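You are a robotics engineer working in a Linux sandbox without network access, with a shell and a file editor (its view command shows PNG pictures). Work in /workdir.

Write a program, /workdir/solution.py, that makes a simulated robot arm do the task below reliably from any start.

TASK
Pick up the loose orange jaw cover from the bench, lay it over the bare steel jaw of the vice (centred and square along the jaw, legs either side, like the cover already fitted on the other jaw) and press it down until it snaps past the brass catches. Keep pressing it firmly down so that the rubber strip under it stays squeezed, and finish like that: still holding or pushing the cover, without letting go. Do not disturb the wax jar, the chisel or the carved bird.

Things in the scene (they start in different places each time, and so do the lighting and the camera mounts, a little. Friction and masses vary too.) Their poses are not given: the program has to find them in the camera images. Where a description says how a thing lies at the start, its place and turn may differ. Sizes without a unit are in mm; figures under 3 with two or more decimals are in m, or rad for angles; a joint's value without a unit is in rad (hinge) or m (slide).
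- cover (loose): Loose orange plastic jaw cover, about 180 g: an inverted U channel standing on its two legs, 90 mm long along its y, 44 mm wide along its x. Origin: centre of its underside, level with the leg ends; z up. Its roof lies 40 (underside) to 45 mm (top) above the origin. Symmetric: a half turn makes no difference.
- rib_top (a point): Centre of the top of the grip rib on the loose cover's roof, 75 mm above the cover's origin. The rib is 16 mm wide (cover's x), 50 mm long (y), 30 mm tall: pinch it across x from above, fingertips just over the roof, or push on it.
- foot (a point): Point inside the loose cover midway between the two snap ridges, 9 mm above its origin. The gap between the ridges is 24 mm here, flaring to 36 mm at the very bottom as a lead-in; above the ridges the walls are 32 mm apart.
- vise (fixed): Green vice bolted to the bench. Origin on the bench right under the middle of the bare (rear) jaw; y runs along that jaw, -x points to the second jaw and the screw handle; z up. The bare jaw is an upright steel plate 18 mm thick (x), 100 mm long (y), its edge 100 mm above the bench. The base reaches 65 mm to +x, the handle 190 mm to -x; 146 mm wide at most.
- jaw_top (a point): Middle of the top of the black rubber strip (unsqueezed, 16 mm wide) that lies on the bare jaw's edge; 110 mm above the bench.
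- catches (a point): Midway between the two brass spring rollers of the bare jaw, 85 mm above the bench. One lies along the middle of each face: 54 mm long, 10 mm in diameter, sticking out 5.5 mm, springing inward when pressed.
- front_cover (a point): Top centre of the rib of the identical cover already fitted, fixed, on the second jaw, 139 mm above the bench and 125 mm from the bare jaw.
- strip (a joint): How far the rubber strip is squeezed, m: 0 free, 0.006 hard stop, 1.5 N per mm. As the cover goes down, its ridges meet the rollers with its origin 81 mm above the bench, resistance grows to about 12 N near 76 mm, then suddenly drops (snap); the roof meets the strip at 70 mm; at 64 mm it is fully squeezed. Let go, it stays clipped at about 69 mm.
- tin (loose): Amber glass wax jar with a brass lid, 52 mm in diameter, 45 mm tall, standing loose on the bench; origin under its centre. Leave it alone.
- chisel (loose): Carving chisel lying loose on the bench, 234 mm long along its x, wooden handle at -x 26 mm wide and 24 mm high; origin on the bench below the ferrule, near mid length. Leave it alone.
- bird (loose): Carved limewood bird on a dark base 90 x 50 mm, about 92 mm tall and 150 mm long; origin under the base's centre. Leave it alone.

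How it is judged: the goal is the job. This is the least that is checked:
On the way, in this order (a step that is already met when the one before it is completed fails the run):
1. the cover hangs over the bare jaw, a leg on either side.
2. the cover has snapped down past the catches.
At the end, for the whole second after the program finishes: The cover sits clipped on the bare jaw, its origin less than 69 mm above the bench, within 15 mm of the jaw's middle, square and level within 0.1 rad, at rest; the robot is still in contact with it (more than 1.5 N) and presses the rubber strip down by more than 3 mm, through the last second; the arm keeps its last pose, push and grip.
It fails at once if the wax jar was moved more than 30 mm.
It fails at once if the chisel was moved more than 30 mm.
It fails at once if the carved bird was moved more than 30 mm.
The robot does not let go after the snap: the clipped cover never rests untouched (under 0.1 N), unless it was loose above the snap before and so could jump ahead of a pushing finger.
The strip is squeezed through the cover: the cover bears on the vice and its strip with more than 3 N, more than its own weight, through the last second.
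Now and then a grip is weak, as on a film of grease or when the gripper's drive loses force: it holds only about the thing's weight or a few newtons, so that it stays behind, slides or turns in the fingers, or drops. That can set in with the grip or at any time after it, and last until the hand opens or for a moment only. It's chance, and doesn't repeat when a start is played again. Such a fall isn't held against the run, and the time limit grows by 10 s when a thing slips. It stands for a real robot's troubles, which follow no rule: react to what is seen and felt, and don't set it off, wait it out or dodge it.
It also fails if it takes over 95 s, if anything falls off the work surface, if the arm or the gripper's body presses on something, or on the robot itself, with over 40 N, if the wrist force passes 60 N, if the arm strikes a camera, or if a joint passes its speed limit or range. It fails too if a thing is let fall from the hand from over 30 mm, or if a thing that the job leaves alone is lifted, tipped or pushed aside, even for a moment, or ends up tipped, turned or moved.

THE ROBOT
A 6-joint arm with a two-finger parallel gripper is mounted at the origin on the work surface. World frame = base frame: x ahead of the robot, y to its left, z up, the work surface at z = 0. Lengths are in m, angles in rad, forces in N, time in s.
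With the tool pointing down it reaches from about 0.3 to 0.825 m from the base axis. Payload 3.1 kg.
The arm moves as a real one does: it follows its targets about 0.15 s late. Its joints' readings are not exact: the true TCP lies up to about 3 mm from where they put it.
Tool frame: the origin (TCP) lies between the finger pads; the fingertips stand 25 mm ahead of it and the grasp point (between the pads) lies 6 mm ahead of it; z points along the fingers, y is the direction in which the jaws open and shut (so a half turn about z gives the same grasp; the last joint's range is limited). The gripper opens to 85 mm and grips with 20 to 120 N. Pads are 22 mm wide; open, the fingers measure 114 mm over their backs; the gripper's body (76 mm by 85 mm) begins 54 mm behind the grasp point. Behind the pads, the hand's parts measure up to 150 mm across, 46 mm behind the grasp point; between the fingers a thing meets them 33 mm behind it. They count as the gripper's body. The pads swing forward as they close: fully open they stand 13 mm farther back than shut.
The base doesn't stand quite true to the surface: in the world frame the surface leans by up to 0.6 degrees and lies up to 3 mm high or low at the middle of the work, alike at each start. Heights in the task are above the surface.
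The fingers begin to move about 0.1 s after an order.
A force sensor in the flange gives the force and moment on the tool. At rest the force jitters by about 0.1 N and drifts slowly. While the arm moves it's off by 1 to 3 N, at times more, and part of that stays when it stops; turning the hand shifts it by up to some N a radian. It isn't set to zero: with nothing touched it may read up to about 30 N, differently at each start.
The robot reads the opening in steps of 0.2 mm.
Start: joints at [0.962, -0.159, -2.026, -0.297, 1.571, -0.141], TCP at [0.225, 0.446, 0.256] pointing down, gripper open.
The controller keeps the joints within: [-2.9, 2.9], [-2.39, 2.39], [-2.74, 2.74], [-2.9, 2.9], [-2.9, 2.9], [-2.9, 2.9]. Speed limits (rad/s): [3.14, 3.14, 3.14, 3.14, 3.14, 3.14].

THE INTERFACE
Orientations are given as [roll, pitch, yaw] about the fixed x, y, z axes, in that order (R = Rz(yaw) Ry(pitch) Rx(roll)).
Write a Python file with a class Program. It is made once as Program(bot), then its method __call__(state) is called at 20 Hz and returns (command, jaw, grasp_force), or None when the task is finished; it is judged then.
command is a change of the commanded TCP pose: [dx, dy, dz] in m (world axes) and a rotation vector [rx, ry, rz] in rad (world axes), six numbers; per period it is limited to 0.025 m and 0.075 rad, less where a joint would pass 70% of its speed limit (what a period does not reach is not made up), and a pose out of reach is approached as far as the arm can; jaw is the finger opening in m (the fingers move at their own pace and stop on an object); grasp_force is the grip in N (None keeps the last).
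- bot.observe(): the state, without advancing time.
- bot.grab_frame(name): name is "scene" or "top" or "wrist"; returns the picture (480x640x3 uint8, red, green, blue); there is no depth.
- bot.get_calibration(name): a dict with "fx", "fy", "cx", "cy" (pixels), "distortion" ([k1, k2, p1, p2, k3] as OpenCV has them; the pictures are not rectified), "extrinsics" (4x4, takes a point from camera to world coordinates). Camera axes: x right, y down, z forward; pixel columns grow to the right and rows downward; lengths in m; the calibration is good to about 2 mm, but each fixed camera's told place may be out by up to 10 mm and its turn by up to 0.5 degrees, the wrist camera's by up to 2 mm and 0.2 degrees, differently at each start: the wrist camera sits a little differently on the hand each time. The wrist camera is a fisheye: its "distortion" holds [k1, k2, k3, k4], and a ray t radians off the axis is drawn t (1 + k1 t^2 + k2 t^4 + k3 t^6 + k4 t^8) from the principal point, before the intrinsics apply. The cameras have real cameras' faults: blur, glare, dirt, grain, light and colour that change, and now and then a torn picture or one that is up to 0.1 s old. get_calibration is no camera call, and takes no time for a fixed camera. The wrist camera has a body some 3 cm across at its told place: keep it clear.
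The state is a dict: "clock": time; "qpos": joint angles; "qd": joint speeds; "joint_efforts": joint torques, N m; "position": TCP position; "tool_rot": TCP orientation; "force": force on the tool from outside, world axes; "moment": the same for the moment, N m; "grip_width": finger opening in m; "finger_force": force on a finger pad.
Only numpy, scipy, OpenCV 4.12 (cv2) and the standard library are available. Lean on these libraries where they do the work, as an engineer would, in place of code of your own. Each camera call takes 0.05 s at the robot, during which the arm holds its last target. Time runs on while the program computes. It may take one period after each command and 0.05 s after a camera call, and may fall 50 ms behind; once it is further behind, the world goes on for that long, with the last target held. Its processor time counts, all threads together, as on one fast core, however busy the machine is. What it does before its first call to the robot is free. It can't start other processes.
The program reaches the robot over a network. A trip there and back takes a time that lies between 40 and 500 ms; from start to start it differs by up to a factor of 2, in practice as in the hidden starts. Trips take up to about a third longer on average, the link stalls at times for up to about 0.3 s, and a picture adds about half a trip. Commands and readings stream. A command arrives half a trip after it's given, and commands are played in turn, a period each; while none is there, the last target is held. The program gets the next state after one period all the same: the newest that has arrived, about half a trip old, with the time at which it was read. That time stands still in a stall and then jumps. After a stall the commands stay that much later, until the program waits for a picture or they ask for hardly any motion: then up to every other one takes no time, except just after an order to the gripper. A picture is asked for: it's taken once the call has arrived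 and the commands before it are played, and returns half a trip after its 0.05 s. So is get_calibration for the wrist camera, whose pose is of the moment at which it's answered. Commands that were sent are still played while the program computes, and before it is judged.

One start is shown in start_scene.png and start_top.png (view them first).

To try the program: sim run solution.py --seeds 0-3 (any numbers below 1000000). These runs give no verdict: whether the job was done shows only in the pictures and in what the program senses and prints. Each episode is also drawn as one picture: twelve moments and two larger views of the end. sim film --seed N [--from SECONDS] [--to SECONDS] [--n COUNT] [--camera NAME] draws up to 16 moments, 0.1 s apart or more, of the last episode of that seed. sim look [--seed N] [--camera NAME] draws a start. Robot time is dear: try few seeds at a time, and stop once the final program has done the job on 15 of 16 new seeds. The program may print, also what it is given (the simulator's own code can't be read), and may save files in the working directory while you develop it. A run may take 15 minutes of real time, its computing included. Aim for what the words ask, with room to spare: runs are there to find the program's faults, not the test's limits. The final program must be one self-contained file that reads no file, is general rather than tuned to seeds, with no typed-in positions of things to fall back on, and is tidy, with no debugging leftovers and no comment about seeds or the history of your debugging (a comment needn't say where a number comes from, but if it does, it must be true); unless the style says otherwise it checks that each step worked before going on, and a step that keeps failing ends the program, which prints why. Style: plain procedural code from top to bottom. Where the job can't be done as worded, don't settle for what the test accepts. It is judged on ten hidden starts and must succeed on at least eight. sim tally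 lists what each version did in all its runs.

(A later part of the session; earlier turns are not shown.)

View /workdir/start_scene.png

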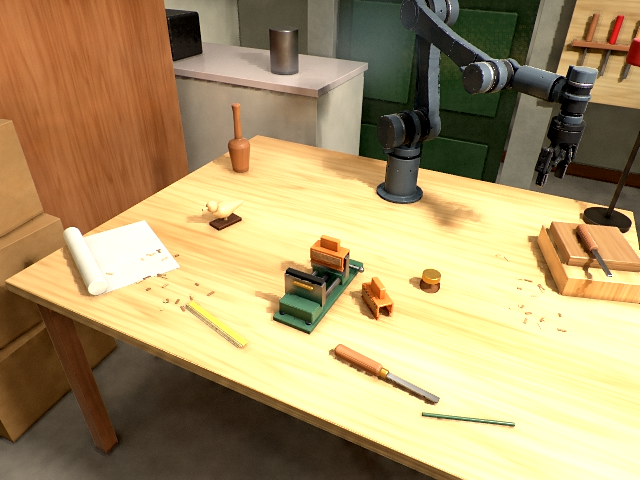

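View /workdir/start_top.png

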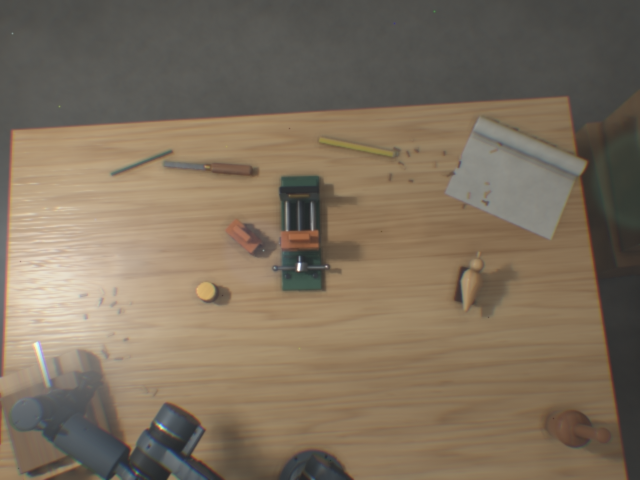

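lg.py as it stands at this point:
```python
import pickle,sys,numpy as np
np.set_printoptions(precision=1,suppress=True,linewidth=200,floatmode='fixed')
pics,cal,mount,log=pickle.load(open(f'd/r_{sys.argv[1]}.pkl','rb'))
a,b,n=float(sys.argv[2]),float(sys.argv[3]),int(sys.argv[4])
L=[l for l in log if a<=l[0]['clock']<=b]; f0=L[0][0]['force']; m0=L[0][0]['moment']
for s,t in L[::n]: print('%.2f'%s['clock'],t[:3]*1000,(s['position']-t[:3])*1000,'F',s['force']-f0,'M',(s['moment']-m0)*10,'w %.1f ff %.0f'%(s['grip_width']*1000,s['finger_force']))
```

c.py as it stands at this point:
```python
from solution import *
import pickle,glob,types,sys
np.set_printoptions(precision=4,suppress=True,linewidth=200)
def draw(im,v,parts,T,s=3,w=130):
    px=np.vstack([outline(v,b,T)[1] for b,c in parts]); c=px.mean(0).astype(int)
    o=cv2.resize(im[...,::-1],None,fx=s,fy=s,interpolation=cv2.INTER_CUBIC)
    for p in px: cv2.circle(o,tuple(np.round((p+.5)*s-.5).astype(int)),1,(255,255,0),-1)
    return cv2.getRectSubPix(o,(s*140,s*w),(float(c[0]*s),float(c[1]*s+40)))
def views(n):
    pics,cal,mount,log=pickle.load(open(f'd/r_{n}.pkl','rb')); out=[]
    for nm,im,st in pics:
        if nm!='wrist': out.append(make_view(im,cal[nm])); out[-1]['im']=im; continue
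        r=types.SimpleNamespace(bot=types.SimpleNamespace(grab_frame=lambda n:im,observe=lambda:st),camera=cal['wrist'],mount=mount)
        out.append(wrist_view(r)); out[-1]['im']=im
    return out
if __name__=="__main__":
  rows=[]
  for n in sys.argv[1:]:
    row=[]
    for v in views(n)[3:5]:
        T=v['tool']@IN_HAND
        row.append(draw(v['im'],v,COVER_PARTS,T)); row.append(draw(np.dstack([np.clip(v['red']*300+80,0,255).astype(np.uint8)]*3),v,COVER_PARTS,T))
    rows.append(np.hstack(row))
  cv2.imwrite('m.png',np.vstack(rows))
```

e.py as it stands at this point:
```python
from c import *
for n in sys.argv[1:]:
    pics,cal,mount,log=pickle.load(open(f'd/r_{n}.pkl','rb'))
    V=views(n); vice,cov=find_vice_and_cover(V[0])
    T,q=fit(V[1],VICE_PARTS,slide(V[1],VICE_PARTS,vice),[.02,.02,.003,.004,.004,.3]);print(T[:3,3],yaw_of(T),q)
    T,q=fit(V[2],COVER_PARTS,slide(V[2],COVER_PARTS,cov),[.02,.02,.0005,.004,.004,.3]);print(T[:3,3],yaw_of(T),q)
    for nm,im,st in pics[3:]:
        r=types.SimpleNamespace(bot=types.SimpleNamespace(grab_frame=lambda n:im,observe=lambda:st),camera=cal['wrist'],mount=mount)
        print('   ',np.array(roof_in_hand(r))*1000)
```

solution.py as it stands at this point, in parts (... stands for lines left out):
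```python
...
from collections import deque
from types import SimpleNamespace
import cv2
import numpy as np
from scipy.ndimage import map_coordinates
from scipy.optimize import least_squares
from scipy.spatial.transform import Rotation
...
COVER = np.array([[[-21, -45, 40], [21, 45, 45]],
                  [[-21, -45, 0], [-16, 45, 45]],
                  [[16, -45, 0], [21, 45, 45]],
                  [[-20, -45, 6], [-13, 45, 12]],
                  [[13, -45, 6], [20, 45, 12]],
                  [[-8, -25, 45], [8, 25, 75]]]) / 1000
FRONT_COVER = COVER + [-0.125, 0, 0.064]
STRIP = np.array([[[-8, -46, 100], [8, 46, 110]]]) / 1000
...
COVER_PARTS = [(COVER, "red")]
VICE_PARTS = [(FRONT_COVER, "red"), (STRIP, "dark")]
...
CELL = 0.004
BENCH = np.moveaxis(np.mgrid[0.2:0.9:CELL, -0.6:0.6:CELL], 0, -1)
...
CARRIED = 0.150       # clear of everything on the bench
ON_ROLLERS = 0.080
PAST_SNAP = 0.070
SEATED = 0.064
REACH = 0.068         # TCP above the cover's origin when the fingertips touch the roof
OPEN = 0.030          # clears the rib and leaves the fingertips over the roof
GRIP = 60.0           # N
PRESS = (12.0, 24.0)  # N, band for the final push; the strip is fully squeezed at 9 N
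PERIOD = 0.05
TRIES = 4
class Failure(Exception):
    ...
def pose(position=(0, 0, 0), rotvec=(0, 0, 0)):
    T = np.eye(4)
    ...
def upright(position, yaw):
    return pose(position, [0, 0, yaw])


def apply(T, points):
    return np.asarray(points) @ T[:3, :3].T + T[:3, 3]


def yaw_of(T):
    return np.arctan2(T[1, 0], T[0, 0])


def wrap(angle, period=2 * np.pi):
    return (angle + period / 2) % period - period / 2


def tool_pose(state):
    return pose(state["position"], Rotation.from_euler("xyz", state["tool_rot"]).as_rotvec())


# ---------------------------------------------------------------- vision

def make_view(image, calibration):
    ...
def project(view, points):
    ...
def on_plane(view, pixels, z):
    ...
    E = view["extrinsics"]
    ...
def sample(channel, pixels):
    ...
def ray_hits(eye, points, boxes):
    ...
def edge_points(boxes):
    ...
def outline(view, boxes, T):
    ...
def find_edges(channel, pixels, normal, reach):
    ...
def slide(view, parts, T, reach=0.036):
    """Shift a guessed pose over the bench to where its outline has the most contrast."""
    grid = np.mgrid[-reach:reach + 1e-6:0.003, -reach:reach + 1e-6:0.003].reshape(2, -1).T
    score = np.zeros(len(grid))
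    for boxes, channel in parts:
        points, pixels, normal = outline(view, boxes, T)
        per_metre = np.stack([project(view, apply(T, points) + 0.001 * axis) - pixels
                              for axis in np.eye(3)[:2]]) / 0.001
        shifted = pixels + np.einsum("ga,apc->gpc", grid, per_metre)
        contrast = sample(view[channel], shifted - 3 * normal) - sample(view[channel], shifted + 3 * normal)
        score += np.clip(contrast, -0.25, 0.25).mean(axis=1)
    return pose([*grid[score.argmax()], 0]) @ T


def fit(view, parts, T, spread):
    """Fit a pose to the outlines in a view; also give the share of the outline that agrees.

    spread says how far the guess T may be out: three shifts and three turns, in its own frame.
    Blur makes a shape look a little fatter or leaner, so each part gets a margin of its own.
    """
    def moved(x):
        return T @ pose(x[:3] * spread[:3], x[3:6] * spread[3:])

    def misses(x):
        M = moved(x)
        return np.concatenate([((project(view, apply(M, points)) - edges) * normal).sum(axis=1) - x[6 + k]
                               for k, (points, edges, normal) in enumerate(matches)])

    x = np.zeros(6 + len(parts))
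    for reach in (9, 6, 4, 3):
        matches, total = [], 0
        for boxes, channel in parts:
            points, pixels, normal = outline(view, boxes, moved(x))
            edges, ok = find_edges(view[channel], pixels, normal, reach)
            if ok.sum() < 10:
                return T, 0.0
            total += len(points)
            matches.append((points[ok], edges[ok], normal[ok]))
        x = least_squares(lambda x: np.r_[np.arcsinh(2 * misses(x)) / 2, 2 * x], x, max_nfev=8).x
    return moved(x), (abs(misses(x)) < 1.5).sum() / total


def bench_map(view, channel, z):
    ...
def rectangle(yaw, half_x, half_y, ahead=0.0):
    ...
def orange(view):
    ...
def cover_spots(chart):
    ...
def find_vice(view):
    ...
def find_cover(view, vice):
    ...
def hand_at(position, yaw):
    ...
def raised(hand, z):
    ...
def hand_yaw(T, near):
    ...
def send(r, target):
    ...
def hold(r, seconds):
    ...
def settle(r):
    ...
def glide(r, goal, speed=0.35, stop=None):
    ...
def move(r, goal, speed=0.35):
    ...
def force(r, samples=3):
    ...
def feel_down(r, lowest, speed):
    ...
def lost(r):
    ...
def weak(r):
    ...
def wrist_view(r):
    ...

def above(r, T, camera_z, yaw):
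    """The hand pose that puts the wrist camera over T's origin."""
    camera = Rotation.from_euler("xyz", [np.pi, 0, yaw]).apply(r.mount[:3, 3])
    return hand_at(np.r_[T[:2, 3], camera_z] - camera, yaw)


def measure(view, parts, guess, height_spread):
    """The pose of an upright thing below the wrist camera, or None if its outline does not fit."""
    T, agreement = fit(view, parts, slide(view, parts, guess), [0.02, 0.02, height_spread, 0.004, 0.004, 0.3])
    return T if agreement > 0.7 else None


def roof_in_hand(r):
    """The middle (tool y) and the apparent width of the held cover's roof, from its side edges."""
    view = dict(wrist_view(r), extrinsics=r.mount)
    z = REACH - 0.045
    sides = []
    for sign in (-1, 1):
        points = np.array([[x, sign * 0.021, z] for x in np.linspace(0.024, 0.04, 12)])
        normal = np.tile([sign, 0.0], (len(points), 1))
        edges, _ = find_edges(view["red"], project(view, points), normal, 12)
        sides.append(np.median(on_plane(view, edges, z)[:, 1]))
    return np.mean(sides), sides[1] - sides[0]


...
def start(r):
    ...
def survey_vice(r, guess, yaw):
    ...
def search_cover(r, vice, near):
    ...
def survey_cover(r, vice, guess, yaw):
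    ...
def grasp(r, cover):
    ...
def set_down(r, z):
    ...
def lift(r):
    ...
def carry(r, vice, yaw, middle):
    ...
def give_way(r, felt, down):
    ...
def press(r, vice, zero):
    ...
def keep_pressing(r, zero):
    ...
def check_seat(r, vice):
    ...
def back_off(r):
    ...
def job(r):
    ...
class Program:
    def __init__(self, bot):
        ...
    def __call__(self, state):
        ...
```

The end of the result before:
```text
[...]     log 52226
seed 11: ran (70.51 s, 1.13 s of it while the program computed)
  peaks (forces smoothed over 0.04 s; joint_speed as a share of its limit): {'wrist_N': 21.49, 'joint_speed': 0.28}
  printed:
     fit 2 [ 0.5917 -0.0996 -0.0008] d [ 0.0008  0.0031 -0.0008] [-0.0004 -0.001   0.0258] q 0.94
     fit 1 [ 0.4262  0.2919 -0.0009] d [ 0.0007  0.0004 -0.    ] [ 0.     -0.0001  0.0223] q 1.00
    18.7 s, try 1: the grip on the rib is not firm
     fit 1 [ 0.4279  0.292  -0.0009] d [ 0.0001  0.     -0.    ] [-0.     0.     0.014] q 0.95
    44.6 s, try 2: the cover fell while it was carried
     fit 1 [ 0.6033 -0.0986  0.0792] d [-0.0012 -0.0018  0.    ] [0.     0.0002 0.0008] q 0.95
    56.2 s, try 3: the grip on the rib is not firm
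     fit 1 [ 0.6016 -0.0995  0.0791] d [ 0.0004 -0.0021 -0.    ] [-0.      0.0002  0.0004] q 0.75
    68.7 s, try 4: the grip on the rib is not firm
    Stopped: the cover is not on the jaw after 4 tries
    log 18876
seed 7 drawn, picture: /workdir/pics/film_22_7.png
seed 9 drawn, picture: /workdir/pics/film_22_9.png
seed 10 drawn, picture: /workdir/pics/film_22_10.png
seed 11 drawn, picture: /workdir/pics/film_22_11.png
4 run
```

```bash
cd /workdir; python3 - <<'E'
import pickle,numpy as np,cv2
R=[]
for n,ts in (('42699',(20,44,47)),('78579',(26,29,30)),('52226',(28,31,34)),('18876',(47,50,60))):
    pics=pickle.load(open(f'd/r_{n}.pkl','rb'))[0]; print(n,[round(p[2]['clock'],1) for p in pics]); row=[]
    for t in ts:
        p=min(pics,key=lambda p:abs(p[2]['clock']-t)); im=cv2.resize(p[1][40:340,140:500,::-1],None,fx=1.6,fy=1.6); cv2.putText(im,'%.1f'%p[2]['clock'],(10,30),0,1,(255,255,255),2); row.append(im)
    R.append(np.hstack(row))
cv2.imwrite('m.png',np.vstack(R))
E
python3 lg.py 42699 16 22 4; python3 lg.py 18876 52 57.5 3;  python3 lg.py 52226 43 46 4
```

View /workdir/m.png

View /workdir/pics/film_22_11.png

```text
42699 [0.4, 5.5, 9.0, 17.2, 19.4, 25.5, 28.2, 36.5, 38.6, 45.3, 48.1, 49.5, 53.4, 56.4, 57.8]
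78579 [0.3, 6.0, 9.5, 17.1, 19.1, 26.0, 29.9, 32.0, 35.7, 38.5, 40.4, 44.3, 46.9, 48.8]
52226 [0.4, 6.3, 9.8, 18.1, 20.3, 27.9, 32.5, 36.5, 49.9, 52.8, 65.7, 68.9]
18876 [0.6, 6.6, 10.9, 23.9, 27.1, 35.8, 38.2, 48.3, 51.1, 60.6, 63.5]
16.04 [615.7 348.1  69.3] [ 1.7  2.4 -1.2] F [0.0 0.0 0.0] M [0.0 0.0 0.0] w 15.0 ff 62
16.25 [615.7 348.1  69.3] [ 1.7  2.6 -1.3] F [0.6 1.4 2.8] M [-0.0 -0.4 -0.1] w 15.0 ff 63
16.44 [615.7 348.1  69.3] [ 1.6  2.5 -1.3] F [2.0 1.6 2.6] M [ 1.4 -2.7 -0.0] w 15.0 ff 63
16.66 [615.7 348.1  69.6] [ 1.6  2.5 -1.5] F [2.1 1.5 2.9] M [ 1.3 -2.6  0.2] w 15.0 ff 63
17.39 [615.7 348.1  75.7] [ 1.6  2.5 -7.7] F [1.9 1.8 2.4] M [ 1.3 -2.6 -0.1] w 15.0 ff 63
17.58 [615.7 348.1  85.0] [  1.6   2.5 -16.9] F [2.0 1.9 2.7] M [ 1.3 -2.6  0.1] w 15.0 ff 63
17.77 [615.7 348.1  89.3] [  0.5   1.9 -21.2] F [ 3.0  2.5 -4.9] M [ 2.4 -6.2  1.0] w 15.0 ff 61
17.99 [615.7 348.1  89.3] [ -2.2   0.6 -17.0] F [  1.9   0.4 -10.2] M [ 1.2 -2.5  0.6] w 15.8 ff 14
18.19 [615.7 348.1  89.3] [-1.5  1.8 -5.2] F [  1.5   0.6 -10.5] M [ 0.8 -2.1  0.8] w 15.8 ff 8
18.40 [615.7 348.1  89.3] [-0.7  2.1 -1.3] F [  1.2   0.8 -10.5] M [ 1.2 -2.2  0.6] w 15.6 ff 13
18.56 [615.7 348.1  89.3] [-0.3  2.2 -0.6] F [  1.2   0.9 -10.9] M [ 1.2 -2.1  0.7] w 15.6 ff 13
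18.80 [615.7 348.1  89.3] [-0.1  2.3 -0.2] F [  1.6   1.1 -10.9] M [ 1.2 -2.2  0.7] w 15.6 ff 13
19.51 [615.7 348.1  89.3] [0.0 2.3 0.0] F [  1.5   0.9 -11.2] M [ 1.1 -2.1  0.7] w 15.6 ff 13
19.71 [615.7 348.1  89.3] [0.0 2.3 0.0] F [  1.1   0.6 -11.1] M [ 1.2 -2.3  0.7] w 15.6 ff 13
19.91 [615.7 348.1  89.3] [ 0.0  2.3 -0.0] F [  1.4   0.5 -11.2] M [ 1.3 -2.0  0.7] w 15.6 ff 13
20.11 [615.7 348.1  88.5] [0.0 2.3 0.7] F [  1.5   0.5 -11.3] M [ 1.3 -2.1  0.6] w 15.6 ff 13
20.31 [615.7 348.1  87.5] [0.0 2.3 1.8] F [  1.7   0.8 -11.3] M [ 1.2 -2.1  0.6] w 15.6 ff 13
20.51 [615.7 348.1  86.5] [0.0 2.3 2.7] F [  1.3   0.7 -11.1] M [ 1.0 -2.0  0.7] w 15.6 ff 13
20.71 [615.7 348.1  85.5] [0.0 2.3 3.8] F [  0.9   0.5 -11.3] M [ 1.2 -2.0  0.7] w 15.6 ff 13
20.90 [615.7 348.1  84.5] [0.1 2.3 4.8] F [  1.0   1.0 -11.2] M [ 1.2 -2.0  0.6] w 15.6 ff 13
21.11 [615.7 348.1  83.5] [1.1 2.7 6.7] F [ 0.9  1.2 -9.9] M [ 1.2 -1.9  0.6] w 15.6 ff 13
21.30 [615.7 348.1  83.3] [1.3 2.8 5.1] F [ 1.2  1.0 -7.8] M [ 1.4 -2.2  0.5] w 15.6 ff 15
21.52 [615.7 348.1  83.3] [1.2 2.8 2.9] F [ 1.4  1.5 -7.6] M [ 1.5 -2.5  0.7] w 15.6 ff 16
21.68 [615.7 348.1  83.3] [1.2 2.7 1.8] F [ 1.8  1.2 -8.8] M [ 1.6 -2.4  0.8] w 17.0 ff 0
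21.89 [615.7 348.1  83.3] [ 0.2  2.2 -0.0] F [ 1.9  0.9 -8.8] M [ 1.4 -2.4  0.8] w 30.1 ff 0
52.02 [603.3 -98.6 205.5] [ -6.4 -64.6   6.7] F [0.0 0.0 0.0] M [0.0 0.0 0.0] w 30.1 ff 0
52.18 [603.3 -98.6 192.6] [ -5.1 -49.5  16.1] F [ 1.7  0.2 -1.6] M [ 0.4 -0.1 -0.2] w 30.1 ff 0
52.33 [603.3 -98.6 188.7] [ -2.7 -28.8  21.5] F [ 0.6  0.9 -0.7] M [ 0.6 -0.3  0.0] w 30.1 ff 0
52.48 [603.3 -98.6 182.6] [-0.4 -6.9 29.2] F [ 0.5 -0.0 -2.1] M [ 0.8 -0.2 -0.1] w 30.1 ff 0
52.62 [603.3 -98.6 171.7] [ 1.1  4.4 40.4] F [ 0.6  0.9 -0.9] M [ 1.0 -0.3  0.0] w 30.1 ff 0
52.77 [603.3 -98.6 160.8] [ 0.7  0.3 49.0] F [0.6 0.3 1.0] M [ 0.6 -0.2 -0.0] w 30.1 ff 0
52.88 [603.3 -98.6 154.6] [ 0.0 -0.9 45.4] F [ 1.1  0.4 -0.6] M [ 0.7 -0.1 -0.1] w 30.1 ff 0
53.08 [603.3 -98.6 154.2] [-0.0 -1.3 35.8] F [1.4 0.6 0.4] M [ 0.7 -0.2 -0.1] w 30.1 ff 0
53.23 [603.3 -98.6 154.2] [ 0.0 -1.3 28.7] F [ 0.2  0.2 -0.8] M [ 0.8 -0.2 -0.1] w 30.1 ff 0
53.36 [603.3 -98.6 154.2] [ 0.0 -0.6 19.8] F [0.5 1.2 0.7] M [ 0.5 -0.5 -0.1] w 30.1 ff 1
53.52 [603.3 -98.6 154.2] [ 0.6 -0.5  9.5] F [ 2.0 -0.1  4.5] M [-0.8 -4.5  0.0] w 30.1 ff 3
53.58 [603.3 -98.6 154.2] [ 1.0 -0.7  7.2] F [0.7 0.8 7.5] M [ 0.2 -1.0 -0.1] w 30.1 ff 3
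53.83 [603.3 -98.6 154.2] [ 1.8 -0.9  4.0] F [-3.9  2.4 14.2] M [ 2.0  5.6 -0.1] w 30.1 ff 6
53.98 [603.3 -98.6 154.0] [ 1.8 -0.9  4.1] F [-3.7  2.6 14.3] M [ 2.1  6.5 -0.2] w 30.1 ff 6
54.08 [603.3 -98.6 153.6] [ 1.8 -0.9  4.6] F [-4.2  2.0 14.3] M [2.1 6.5 0.0] w 30.1 ff 6
54.27 [603.3 -98.6 153.1] [ 1.8 -0.9  5.0] F [-4.4  2.4 14.2] M [ 2.3  6.5 -0.1] w 30.1 ff 6
54.41 [603.3 -98.6 152.7] [ 1.8 -0.9  5.5] F [-4.3  2.3 14.1] M [ 2.2  6.6 -0.1] w 30.1 ff 6
54.50 [603.3 -98.6 152.2] [ 1.8 -0.9  5.9] F [-4.2  2.3 14.4] M [ 2.2  6.5 -0.2] w 30.1 ff 6
54.61 [603.3 -98.6 151.8] [ 1.8 -0.9  6.4] F [-4.0  2.1 14.2] M [ 2.1  6.4 -0.0] w 30.1 ff 6
54.86 [603.3 -98.6 160.0] [ 2.0 -0.9 -2.0] F [-5.3  2.8 16.2] M [ 2.9  8.6 -0.1] w 30.1 ff 6
55.02 [603.3 -98.6 160.0] [ 2.1 -1.0 -2.1] F [-6.4  3.0 17.3] M [ 3.2 10.4  0.0] w 30.1 ff 7
55.18 [603.3 -98.6 160.0] [ 2.2 -1.0 -2.2] F [-7.3  3.5 18.8] M [ 3.6 11.3 -0.0] w 30.1 ff 7
55.33 [603.3 -98.6 160.0] [ 2.6 -1.0 -2.5] F [-1.8  2.0 17.6] M [ 0.9  1.6 -0.0] w 30.1 ff 8
55.45 [603.3 -98.6 160.0] [ 2.7 -1.0 -2.5] F [-3.0  1.6 17.6] M [ 0.8  4.3 -0.2] w 30.1 ff 7
55.56 [603.3 -98.6 160.0] [ 2.0 -0.8 -2.1] F [ 3.1 -0.3 16.0] M [-1.5 -7.8  0.0] w 29.5 ff 8
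55.77 [603.3 -98.6 160.0] [ 2.6 -1.1 -0.0] F [ 7.9 -1.1 10.6] M [ -4.4 -15.8   0.1] w 6.3 ff 48
55.86 [603.3 -98.6 160.0] [ 2.6 -1.2  0.0] F [ 7.5 -0.9  9.9] M [ -3.8 -16.4   0.0] w 6.3 ff 48
56.08 [603.3 -98.6 160.0] [ 2.6 -1.1  0.0] F [ 8.1 -1.3  9.9] M [ -4.1 -16.6   0.0] w 6.3 ff 48
56.21 [603.3 -98.6 160.0] [ 2.6 -1.1  0.0] F [ 7.8 -1.2  9.6] M [ -4.3 -16.7  -0.1] w 6.3 ff 47
56.26 [603.3 -98.6 160.0] [ 2.6 -1.1  0.0] F [ 7.7 -1.3  9.8] M [ -4.1 -16.6  -0.0] w 6.3 ff 48
56.52 [603.3 -98.6 160.0] [ 2.6 -1.1  0.0] F [ 7.8 -1.3  9.6] M [ -4.1 -16.7   0.1] w 6.3 ff 48
56.62 [603.3 -98.6 160.0] [ 2.6 -1.1  0.0] F [ 8.0 -1.5  9.7] M [ -4.2 -16.7   0.1] w 6.3 ff 48
56.80 [603.3 -98.6 160.0] [ 2.6 -1.1  0.0] F [ 7.7 -1.5  9.9] M [ -4.3 -16.7   0.0] w 6.3 ff 48
56.94 [603.3 -98.6 160.0] [ 0.6 -0.5 -1.7] F [-4.1  1.6 15.3] M [2.5 6.6 0.0] w 22.0 ff 7
57.08 [603.3 -98.6 160.0] [-0.2 -0.3 -2.9] F [-0.8  1.0  7.5] M [ 1.8  2.5 -0.1] w 30.1 ff 3
57.27 [603.3 -98.6 163.3] [-0.2 -0.3 -6.2] F [-1.2  1.1  7.3] M [ 1.4  2.4 -0.0] w 30.1 ff 3
57.38 [603.3 -98.6 178.7] [ -0.2  -0.3 -21.6] F [-1.1  1.1  7.2] M [ 1.5  2.3 -0.1] w 30.1 ff 3
43.01 [567.4 103.3  64.3] [0.2 0.3 2.0] F [0.0 0.0 0.0] M [0.0 0.0 0.0] w 30.1 ff 0
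43.15 [567.4 103.3  63.7] [0.2 0.3 2.2] F [0.1 0.3 0.1] M [ 0.1 -0.0  0.1] w 30.1 ff 0
43.42 [567.4 103.3  63.1] [0.2 0.3 2.0] F [-0.0 -0.1 -0.3] M [ 0.2  0.2 -0.0] w 30.1 ff 0
43.59 [567.4 103.3  62.5] [0.3 0.4 2.3] F [-0.8 -0.3  1.7] M [-0.1  2.0  0.0] w 30.1 ff 1
43.73 [567.4 103.3  66.8] [ 0.6  0.4 -2.0] F [-1.3 -0.2  3.7] M [-0.1  3.9  0.3] w 30.1 ff 2
44.00 [567.4 103.3  66.8] [ 1.1  0.5 -2.0] F [-2.1 -0.3  7.4] M [-0.1  6.8  0.1] w 30.1 ff 4
44.21 [567.4 103.3  66.8] [ 1.5  0.5 -2.0] F [-3.0 -0.0 10.4] M [-0.4  8.1  0.0] w 30.1 ff 5
44.38 [567.4 103.3  66.8] [ 1.6  0.5 -2.0] F [-1.7 -0.0  9.5] M [ 0.1  5.4 -0.0] w 30.1 ff 5
44.59 [567.4 103.3  66.8] [ 0.9  1.4 -1.5] F [-2.2  0.3  9.5] M [-0.1  4.8  0.1] w 1.1 ff 5
44.81 [567.4 103.3  66.8] [ 0.8  1.4 -1.6] F [-2.0  0.4  9.7] M [-0.3  5.2  0.2] w 0.0 ff 5
45.01 [567.4 103.3  66.8] [ 0.8  1.4 -1.6] F [-2.3  0.3  9.6] M [-0.2  5.1  0.0] w 0.0 ff 5
45.22 [567.4 103.3  66.8] [ 0.8  1.4 -1.6] F [-2.4  0.2  9.6] M [-0.1  5.3  0.3] w 0.0 ff 5
45.34 [567.4 103.3  66.8] [ 0.8  1.4 -1.6] F [-2.1  0.2  9.4] M [-0.1  5.1  0.2] w 0.0 ff 5
45.62 [567.4 103.3  66.8] [ 1.0  1.4 -1.5] F [1.4 0.7 7.2] M [ 0.4 -1.4  0.0] w 3.6 ff 4
45.80 [567.4 103.3  66.8] [ 0.4  1.4 -2.1] F [-1.5  0.9  4.4] M [-0.1  2.4  0.2] w 29.5 ff 3
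```

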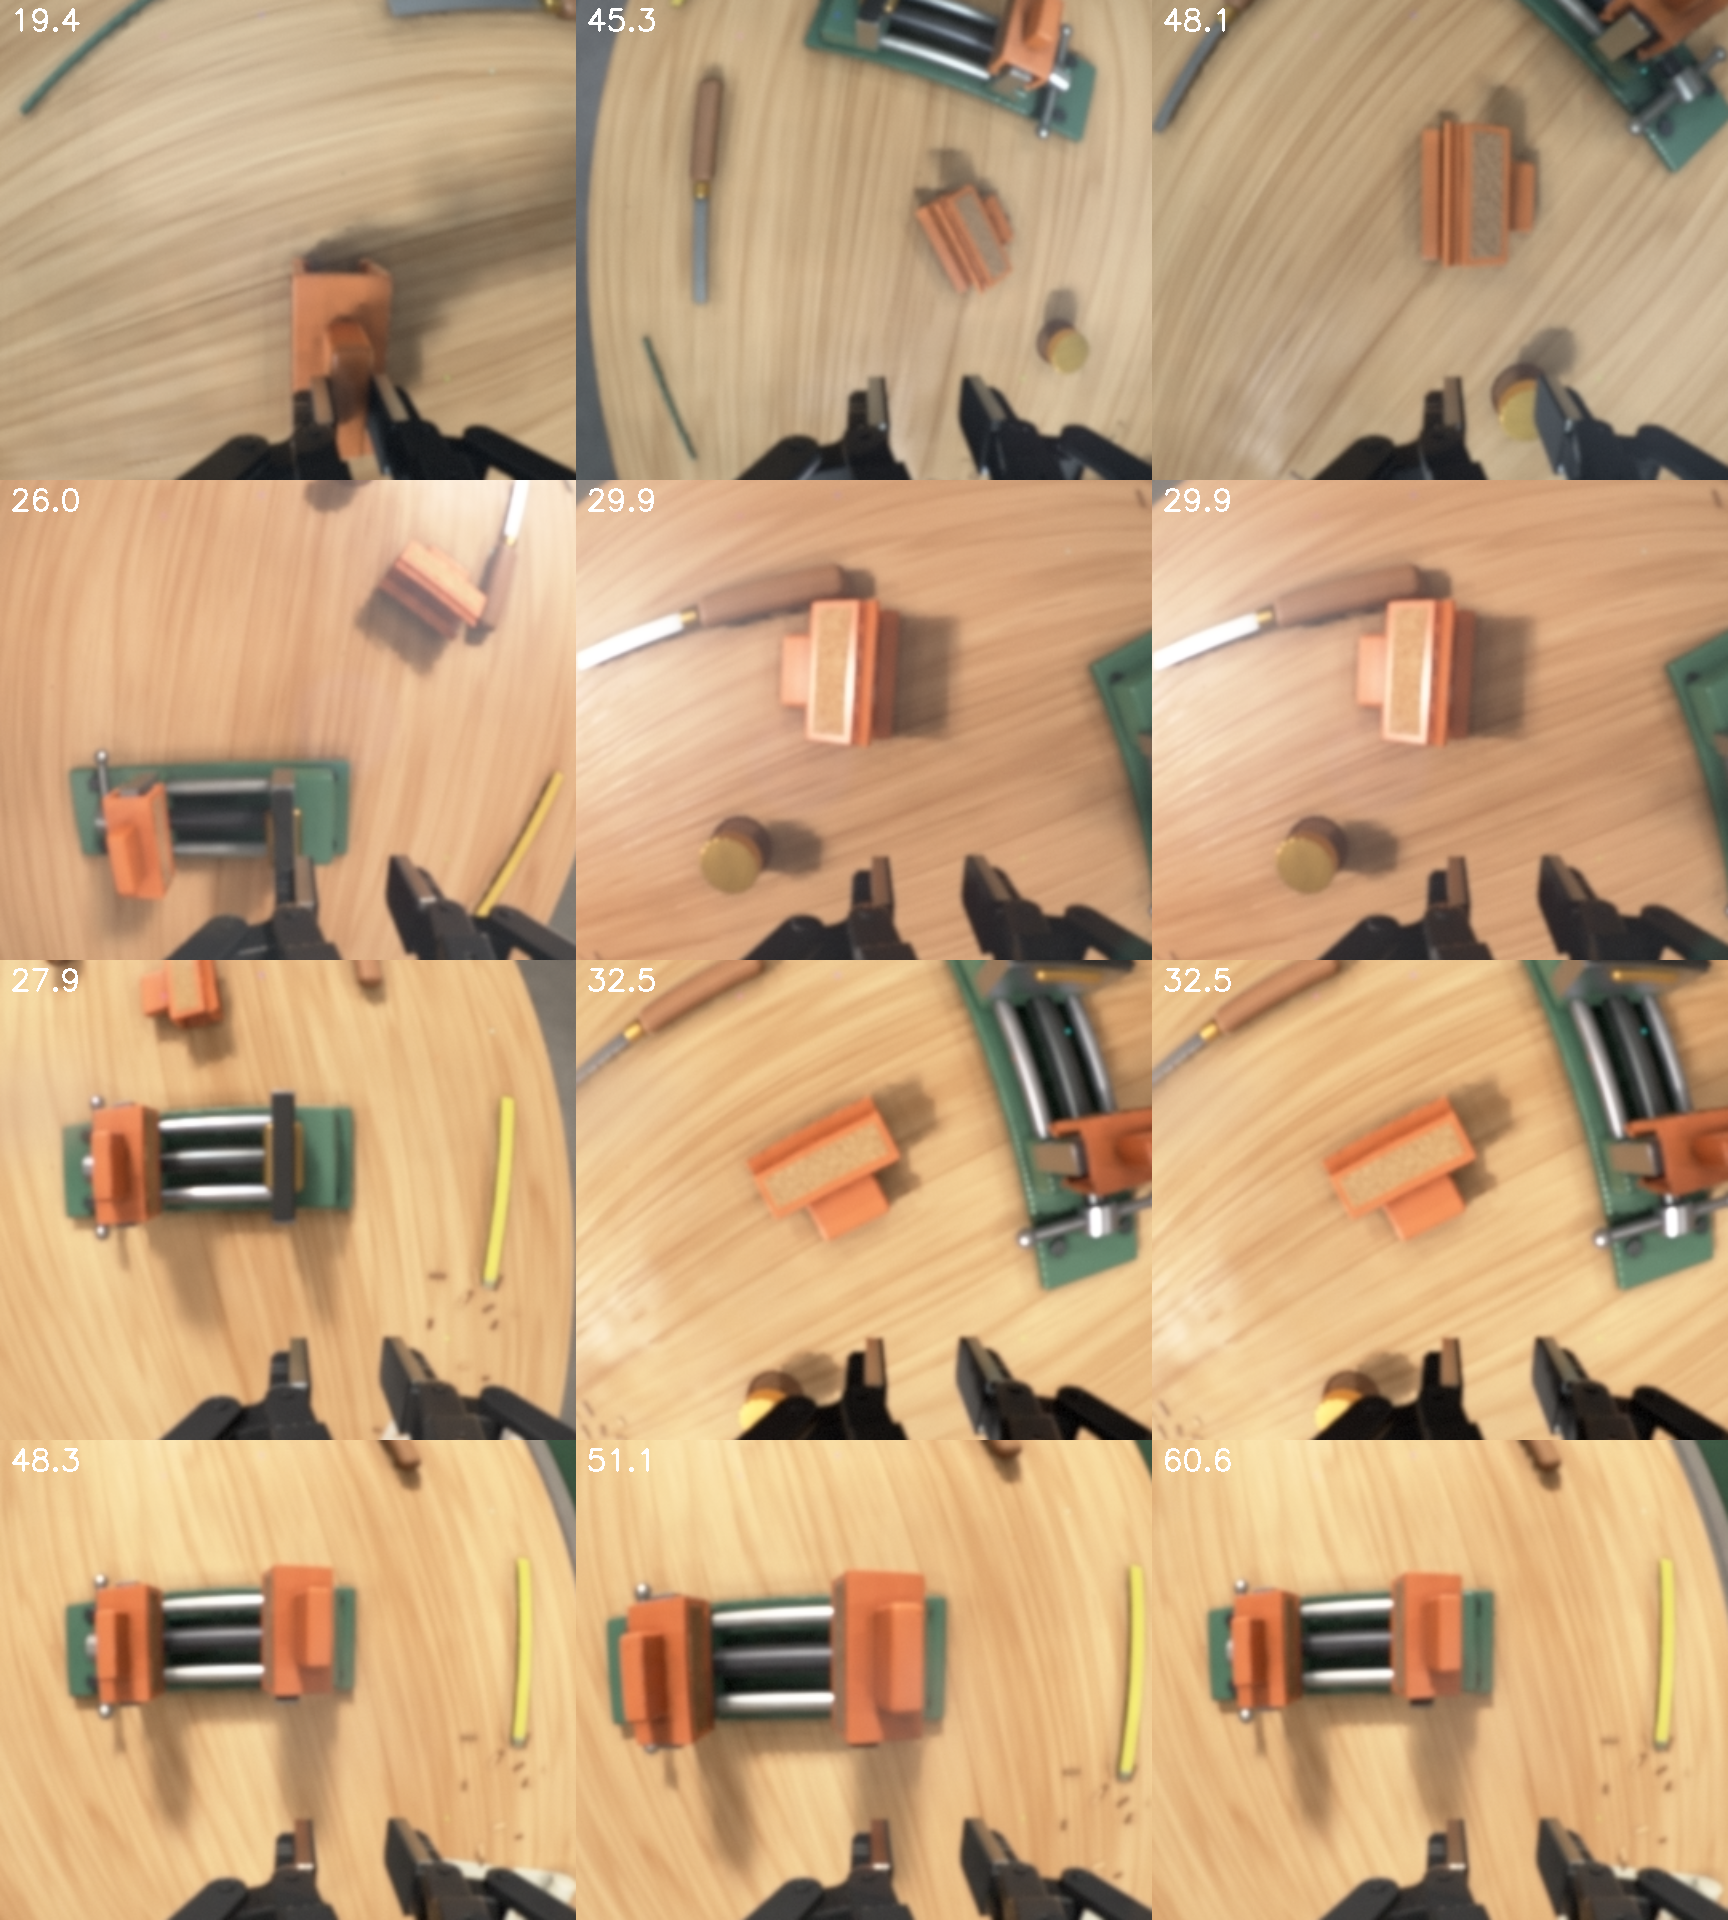

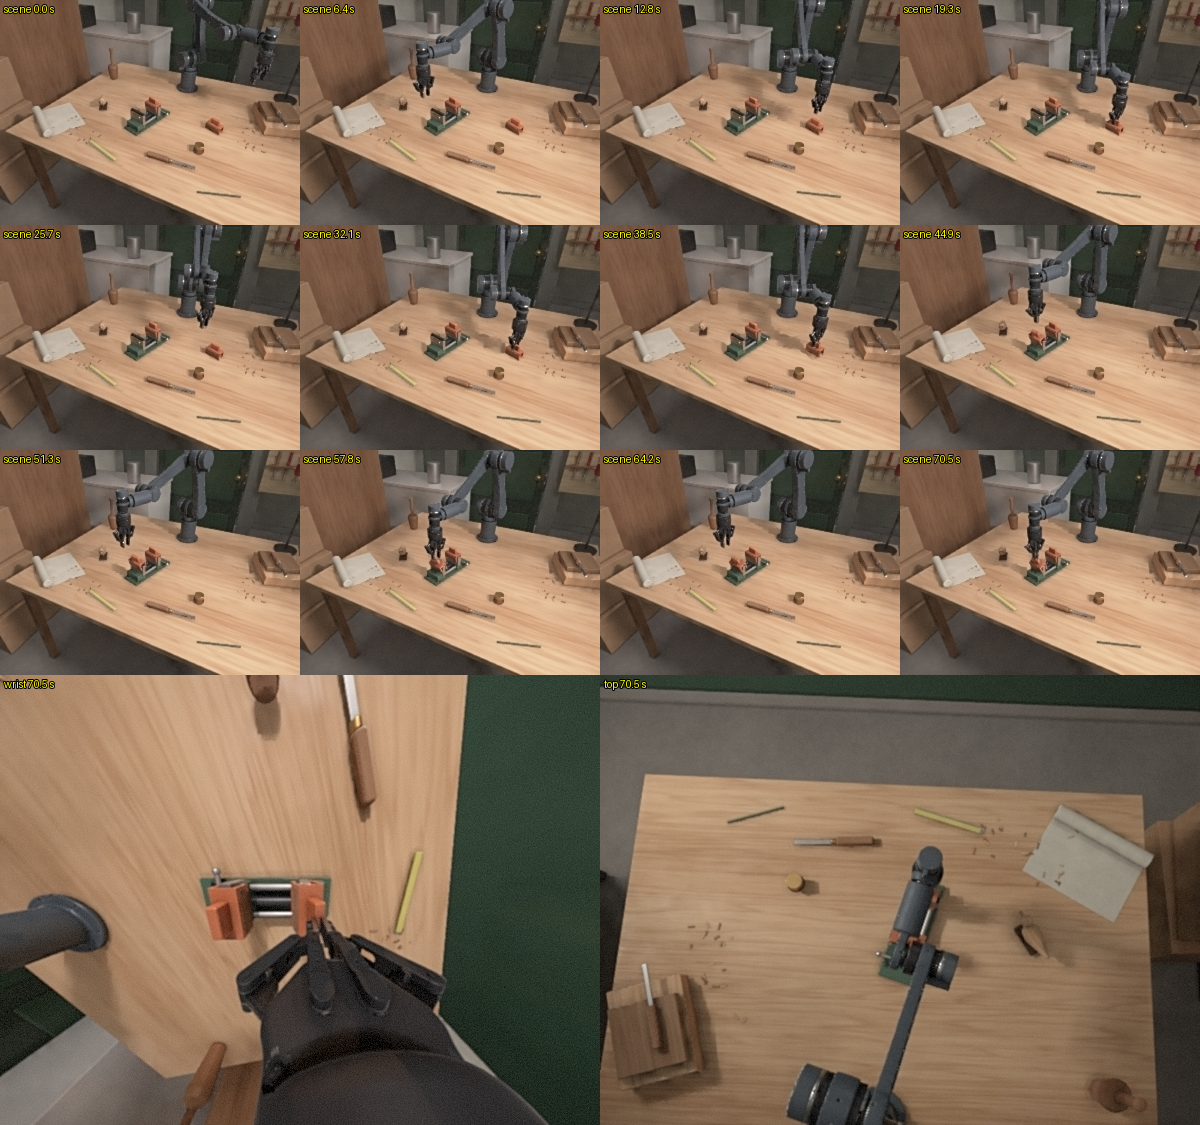

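```bash
cd /workdir; python3 - <<'E'
s=open('solution.py').read()
s=s.replace('''    """Shift a guessed pose over the bench to where its outline has the most contrast."""''','''    """Shift a guessed pose over the bench to where its outline has the most contrast; give both."""''')
s=s.replace("    return pose([*grid[score.argmax()], 0]) @ T\n","    return pose([*grid[score.argmax()], 0]) @ T, score.max()\n")
s=s.replace('''def tool_pose(state):''','''def roll_of(T):
    """How far a cover is rolled about its long axis."""
    return np.arctan2(-T[2, 0], T[2, 2])


def resting(place, yaw, roll, bench):
    """The pose of a cover that rests on the bench with its middle over a place."""
    T = upright([*place, bench], yaw) @ pose(rotvec=[0, roll, 0]) @ pose([0, 0, -0.03])
    T[2, 3] += bench - apply(T, edge_points(COVER)[0])[:, 2].min()
    return T


def tool_pose(state):''')
s=s.replace('''REACH = ''','''# The rolls at which a fallen cover comes to lie: flat on its side, or on its rib and roof edge.
LYING = np.radians([90, 113])

REACH = ''',1)
a=s.index("def measure(view"); b=s.index("def roof_in_hand")
s=s[:a]+'''def measure(view, parts, guesses, spread):
    """The pose that best explains the outline below the wrist camera, or None if no guess does."""
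    likeliest = sorted((slide(view, parts, T) for T in guesses), key=lambda slid: -slid[1])[:4]
    T, agreement = max((fit(view, parts, T, spread) for T, _ in likeliest), key=lambda fitted: fitted[1])
    return T if agreement > 0.7 else None


def measure_cover(view, vice, guess, fallen):
    """The cover's pose near a rough one. After a fall it may be tilted or lie on its side."""
    if on_jaw(guess, vice):
        guesses = [guess @ pose(rotvec=[0, roll, 0]) for roll in (-0.3, 0, 0.3)]
        return measure(view, COVER_PARTS, guesses, [0.02, 0.02, 0.002, 0.01, 0.2, 0.3])
    guesses = [guess]
    if fallen:
        guesses += [resting(guess[:2, 3], yaw, roll, vice[2, 3])
                    for roll in LYING for yaw in yaw_of(guess) + np.radians(np.arange(0, 360, 22.5))]
    return measure(view, COVER_PARTS, guesses, [0.02, 0.02, 0.0005, 0.004, 0.004, 0.3])


'''+s[b:]
s=s.replace('''def tool_pose(state):''','''def on_jaw(cover, vice):
    return cover[2, 3] - vice[2, 3] > SEATED - 0.005


def tool_pose(state):''')
# spreads act along world axes, about the thing's origin
s=s.replace('''        return T @ pose(x[:3] * spread[:3], x[3:6] * spread[3:])
''','''        return level @ pose(x[:3] * spread[:3], x[3:6] * spread[3:]) @ np.linalg.inv(level) @ T
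''').replace('''    x = np.zeros(6 + len(parts))
''','''    level = upright(T[:3, 3], yaw_of(T))
    x = np.zeros(6 + len(parts))
''').replace("three shifts and three turns, in its own frame.","three shifts and three turns, in level axes.")
s=s.replace('''def yaw_of(T):
    return np.arctan2(T[1, 0], T[0, 0])''','''def yaw_of(T):
    return np.arctan2(-T[0, 1], T[1, 1])''')
open('solution.py','w').write(s)
E
cat > g.py <<'E'
from c import *
import time,solution
f0=solution.fit
def f1(*a):
    T,q=f0(*a); print('    ',round(roll_of(T),2),round(yaw_of(T),2),round(q,2)); return T,q
solution.fit=f1
rows=[]
for n,ids in (('42699',(5,6,9,10)),('78579',(5,6,7,8)),('52226',(5,6,7,8)),('18876',(7,8,9,10))):
    V=views(n); vice=measure(V[1],VICE_PARTS,[find_vice(V[0])],[.02,.02,.003,.004,.004,.3]); row=[]
    for i in ids:
        v=V[i]; g=find_cover(v,vice); t=time.time(); T=measure_cover(v,vice,g,True)
        print(n,i,g[:3,3],None if T is None else (T[:3,3],apply(np.linalg.inv(vice),T[:3,3]),round(roll_of(T),2),round(yaw_of(T),2)),round(time.time()-t,1))
        row.append(draw(v['im'],v,COVER_PARTS,g if T is None else T))
    rows.append(np.hstack(row))
cv2.imwrite('m.png',np.vstack(rows))
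E
python3 g.py
```

View /workdir/m.png

```text
     0.0 -0.17 0.95
     -0.0 1.28 0.97
     1.57 -1.86 0.72
     1.57 1.28 0.68
     1.97 -1.87 0.45
42699 5 [0.616  0.352  0.0007] (array([0.6158, 0.3499, 0.0007]), array([-0.0829,  0.3857, -0.    ]), np.float64(-0.0), np.float64(1.28)) 1.7
     0.0 1.28 0.97
     1.57 1.28 0.64
     1.57 -1.86 0.61
     1.97 1.28 0.46
42699 6 [0.616  0.352  0.0007] (array([0.6164, 0.3505, 0.0007]), array([-0.0824,  0.3864, -0.    ]), np.float64(0.0), np.float64(1.28)) 2.1
     1.97 -2.5 0.96
     1.57 -2.51 0.59
     0.0 0.66 0.3
     1.57 2.19 0.39
42699 9 [0.54   0.18   0.0007] (array([0.5439, 0.1826, 0.0376]), array([-0.1261,  0.2088,  0.0368]), np.float64(1.97), np.float64(-2.5)) 2.3
     1.97 -2.5 0.98
     1.57 -2.49 0.6
     0.0 0.65 0.43
     1.97 0.64 0.49
42699 10 [0.54   0.18   0.0007] (array([0.5448, 0.1827, 0.0376]), array([-0.1252,  0.2091,  0.0368]), np.float64(1.97), np.float64(-2.5)) 2.0
     0.0 0.17 0.93
     0.0 1.14 0.59
     1.97 -1.99 0.62
     1.97 1.14 0.48
     1.97 -1.63 0.35
78579 5 [ 0.652   0.072  -0.0004] None 2.1
     -0.0 1.15 0.56
     1.57 1.15 0.39
     1.57 -1.99 0.44
     1.97 -2.0 0.3
78579 6 [ 0.652   0.06   -0.0004] None 1.8
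     -0.0 1.15 0.47
     1.57 1.15 0.29
     1.57 -2.0 0.32
     1.97 1.15 0.58
78579 7 [ 0.648   0.06   -0.0004] None 1.0
     0.0 1.14 0.41
     1.57 1.15 0.51
     1.97 -0.42 0.55
     1.57 1.52 0.31
78579 8 [ 0.652   0.064  -0.0004] None 1.1
     0.0 -0.22 0.97
     1.57 3.11 0.83
     1.97 2.96 0.52
     1.57 1.03 0.38
     1.57 -1.22 0.32
52226 5 [ 0.556   0.08   -0.0005] (array([0.5908, 0.103 , 0.0205]), array([-0.0676,  0.1894,  0.0211]), np.float64(1.57), np.float64(3.11)) 2.0
     1.57 3.09 0.8
     1.97 3.09 0.69
     -0.0 -0.05 0.61
     1.97 -1.59 0.43
52226 6 [ 0.536   0.104  -0.0005] (array([0.5911, 0.1019, 0.0205]), array([-0.0671,  0.1883,  0.0211]), np.float64(1.57), np.float64(3.09)) 2.4
     1.57 3.09 0.94
     1.97 3.1 0.66
     0.0 -0.05 0.88
     1.97 -0.05 0.46
52226 7 [ 0.532   0.104  -0.0005] (array([0.5899, 0.1017, 0.0205]), array([-0.0682,  0.1879,  0.0211]), np.float64(1.57), np.float64(3.09)) 2.0
     1.57 3.09 0.86
     1.97 3.11 0.68
     0.0 -0.05 0.68
     1.97 -0.04 0.49
52226 8 [ 0.556   0.104  -0.0005] (array([0.6126, 0.1009, 0.0205]), array([-0.0459,  0.192 ,  0.0211]), np.float64(1.57), np.float64(3.09)) 2.3
     -0.0 -0.29 0.94
     0.32 -0.27 0.94
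     0.04 -0.29 0.95
     -0.38 -0.3 0.77
18876 7 [ 0.5959 -0.0851  0.0792] (array([ 0.6019, -0.0979,  0.0791]), array([0.0094, 0.0045, 0.0799]), np.float64(0.04), np.float64(-0.29)) 0.7
     0.29 -0.28 0.89
     0.05 -0.29 0.97
     -0.35 -0.3 0.74
18876 8 [ 0.5963 -0.0838  0.0791] (array([ 0.6014, -0.0979,  0.0792]), array([0.0089, 0.0043, 0.08  ]), np.float64(0.05), np.float64(-0.29)) 0.7
     0.39 -0.28 0.85
     0.08 -0.29 0.85
     -0.35 -0.29 0.78
18876 9 [ 0.5958 -0.0853  0.0792] (array([ 0.5982, -0.0984,  0.0788]), array([0.006 , 0.003 , 0.0796]), np.float64(0.08), np.float64(-0.29)) 0.7
     -0.5 -0.3 0.56
     0.05 -0.29 0.8
     0.36 -0.28 0.73
18876 10 [ 0.5962 -0.0839  0.0791] (array([ 0.5994, -0.0989,  0.0788]), array([0.0073, 0.0029, 0.0797]), np.float64(0.05), np.float64(-0.29)) 0.7
```

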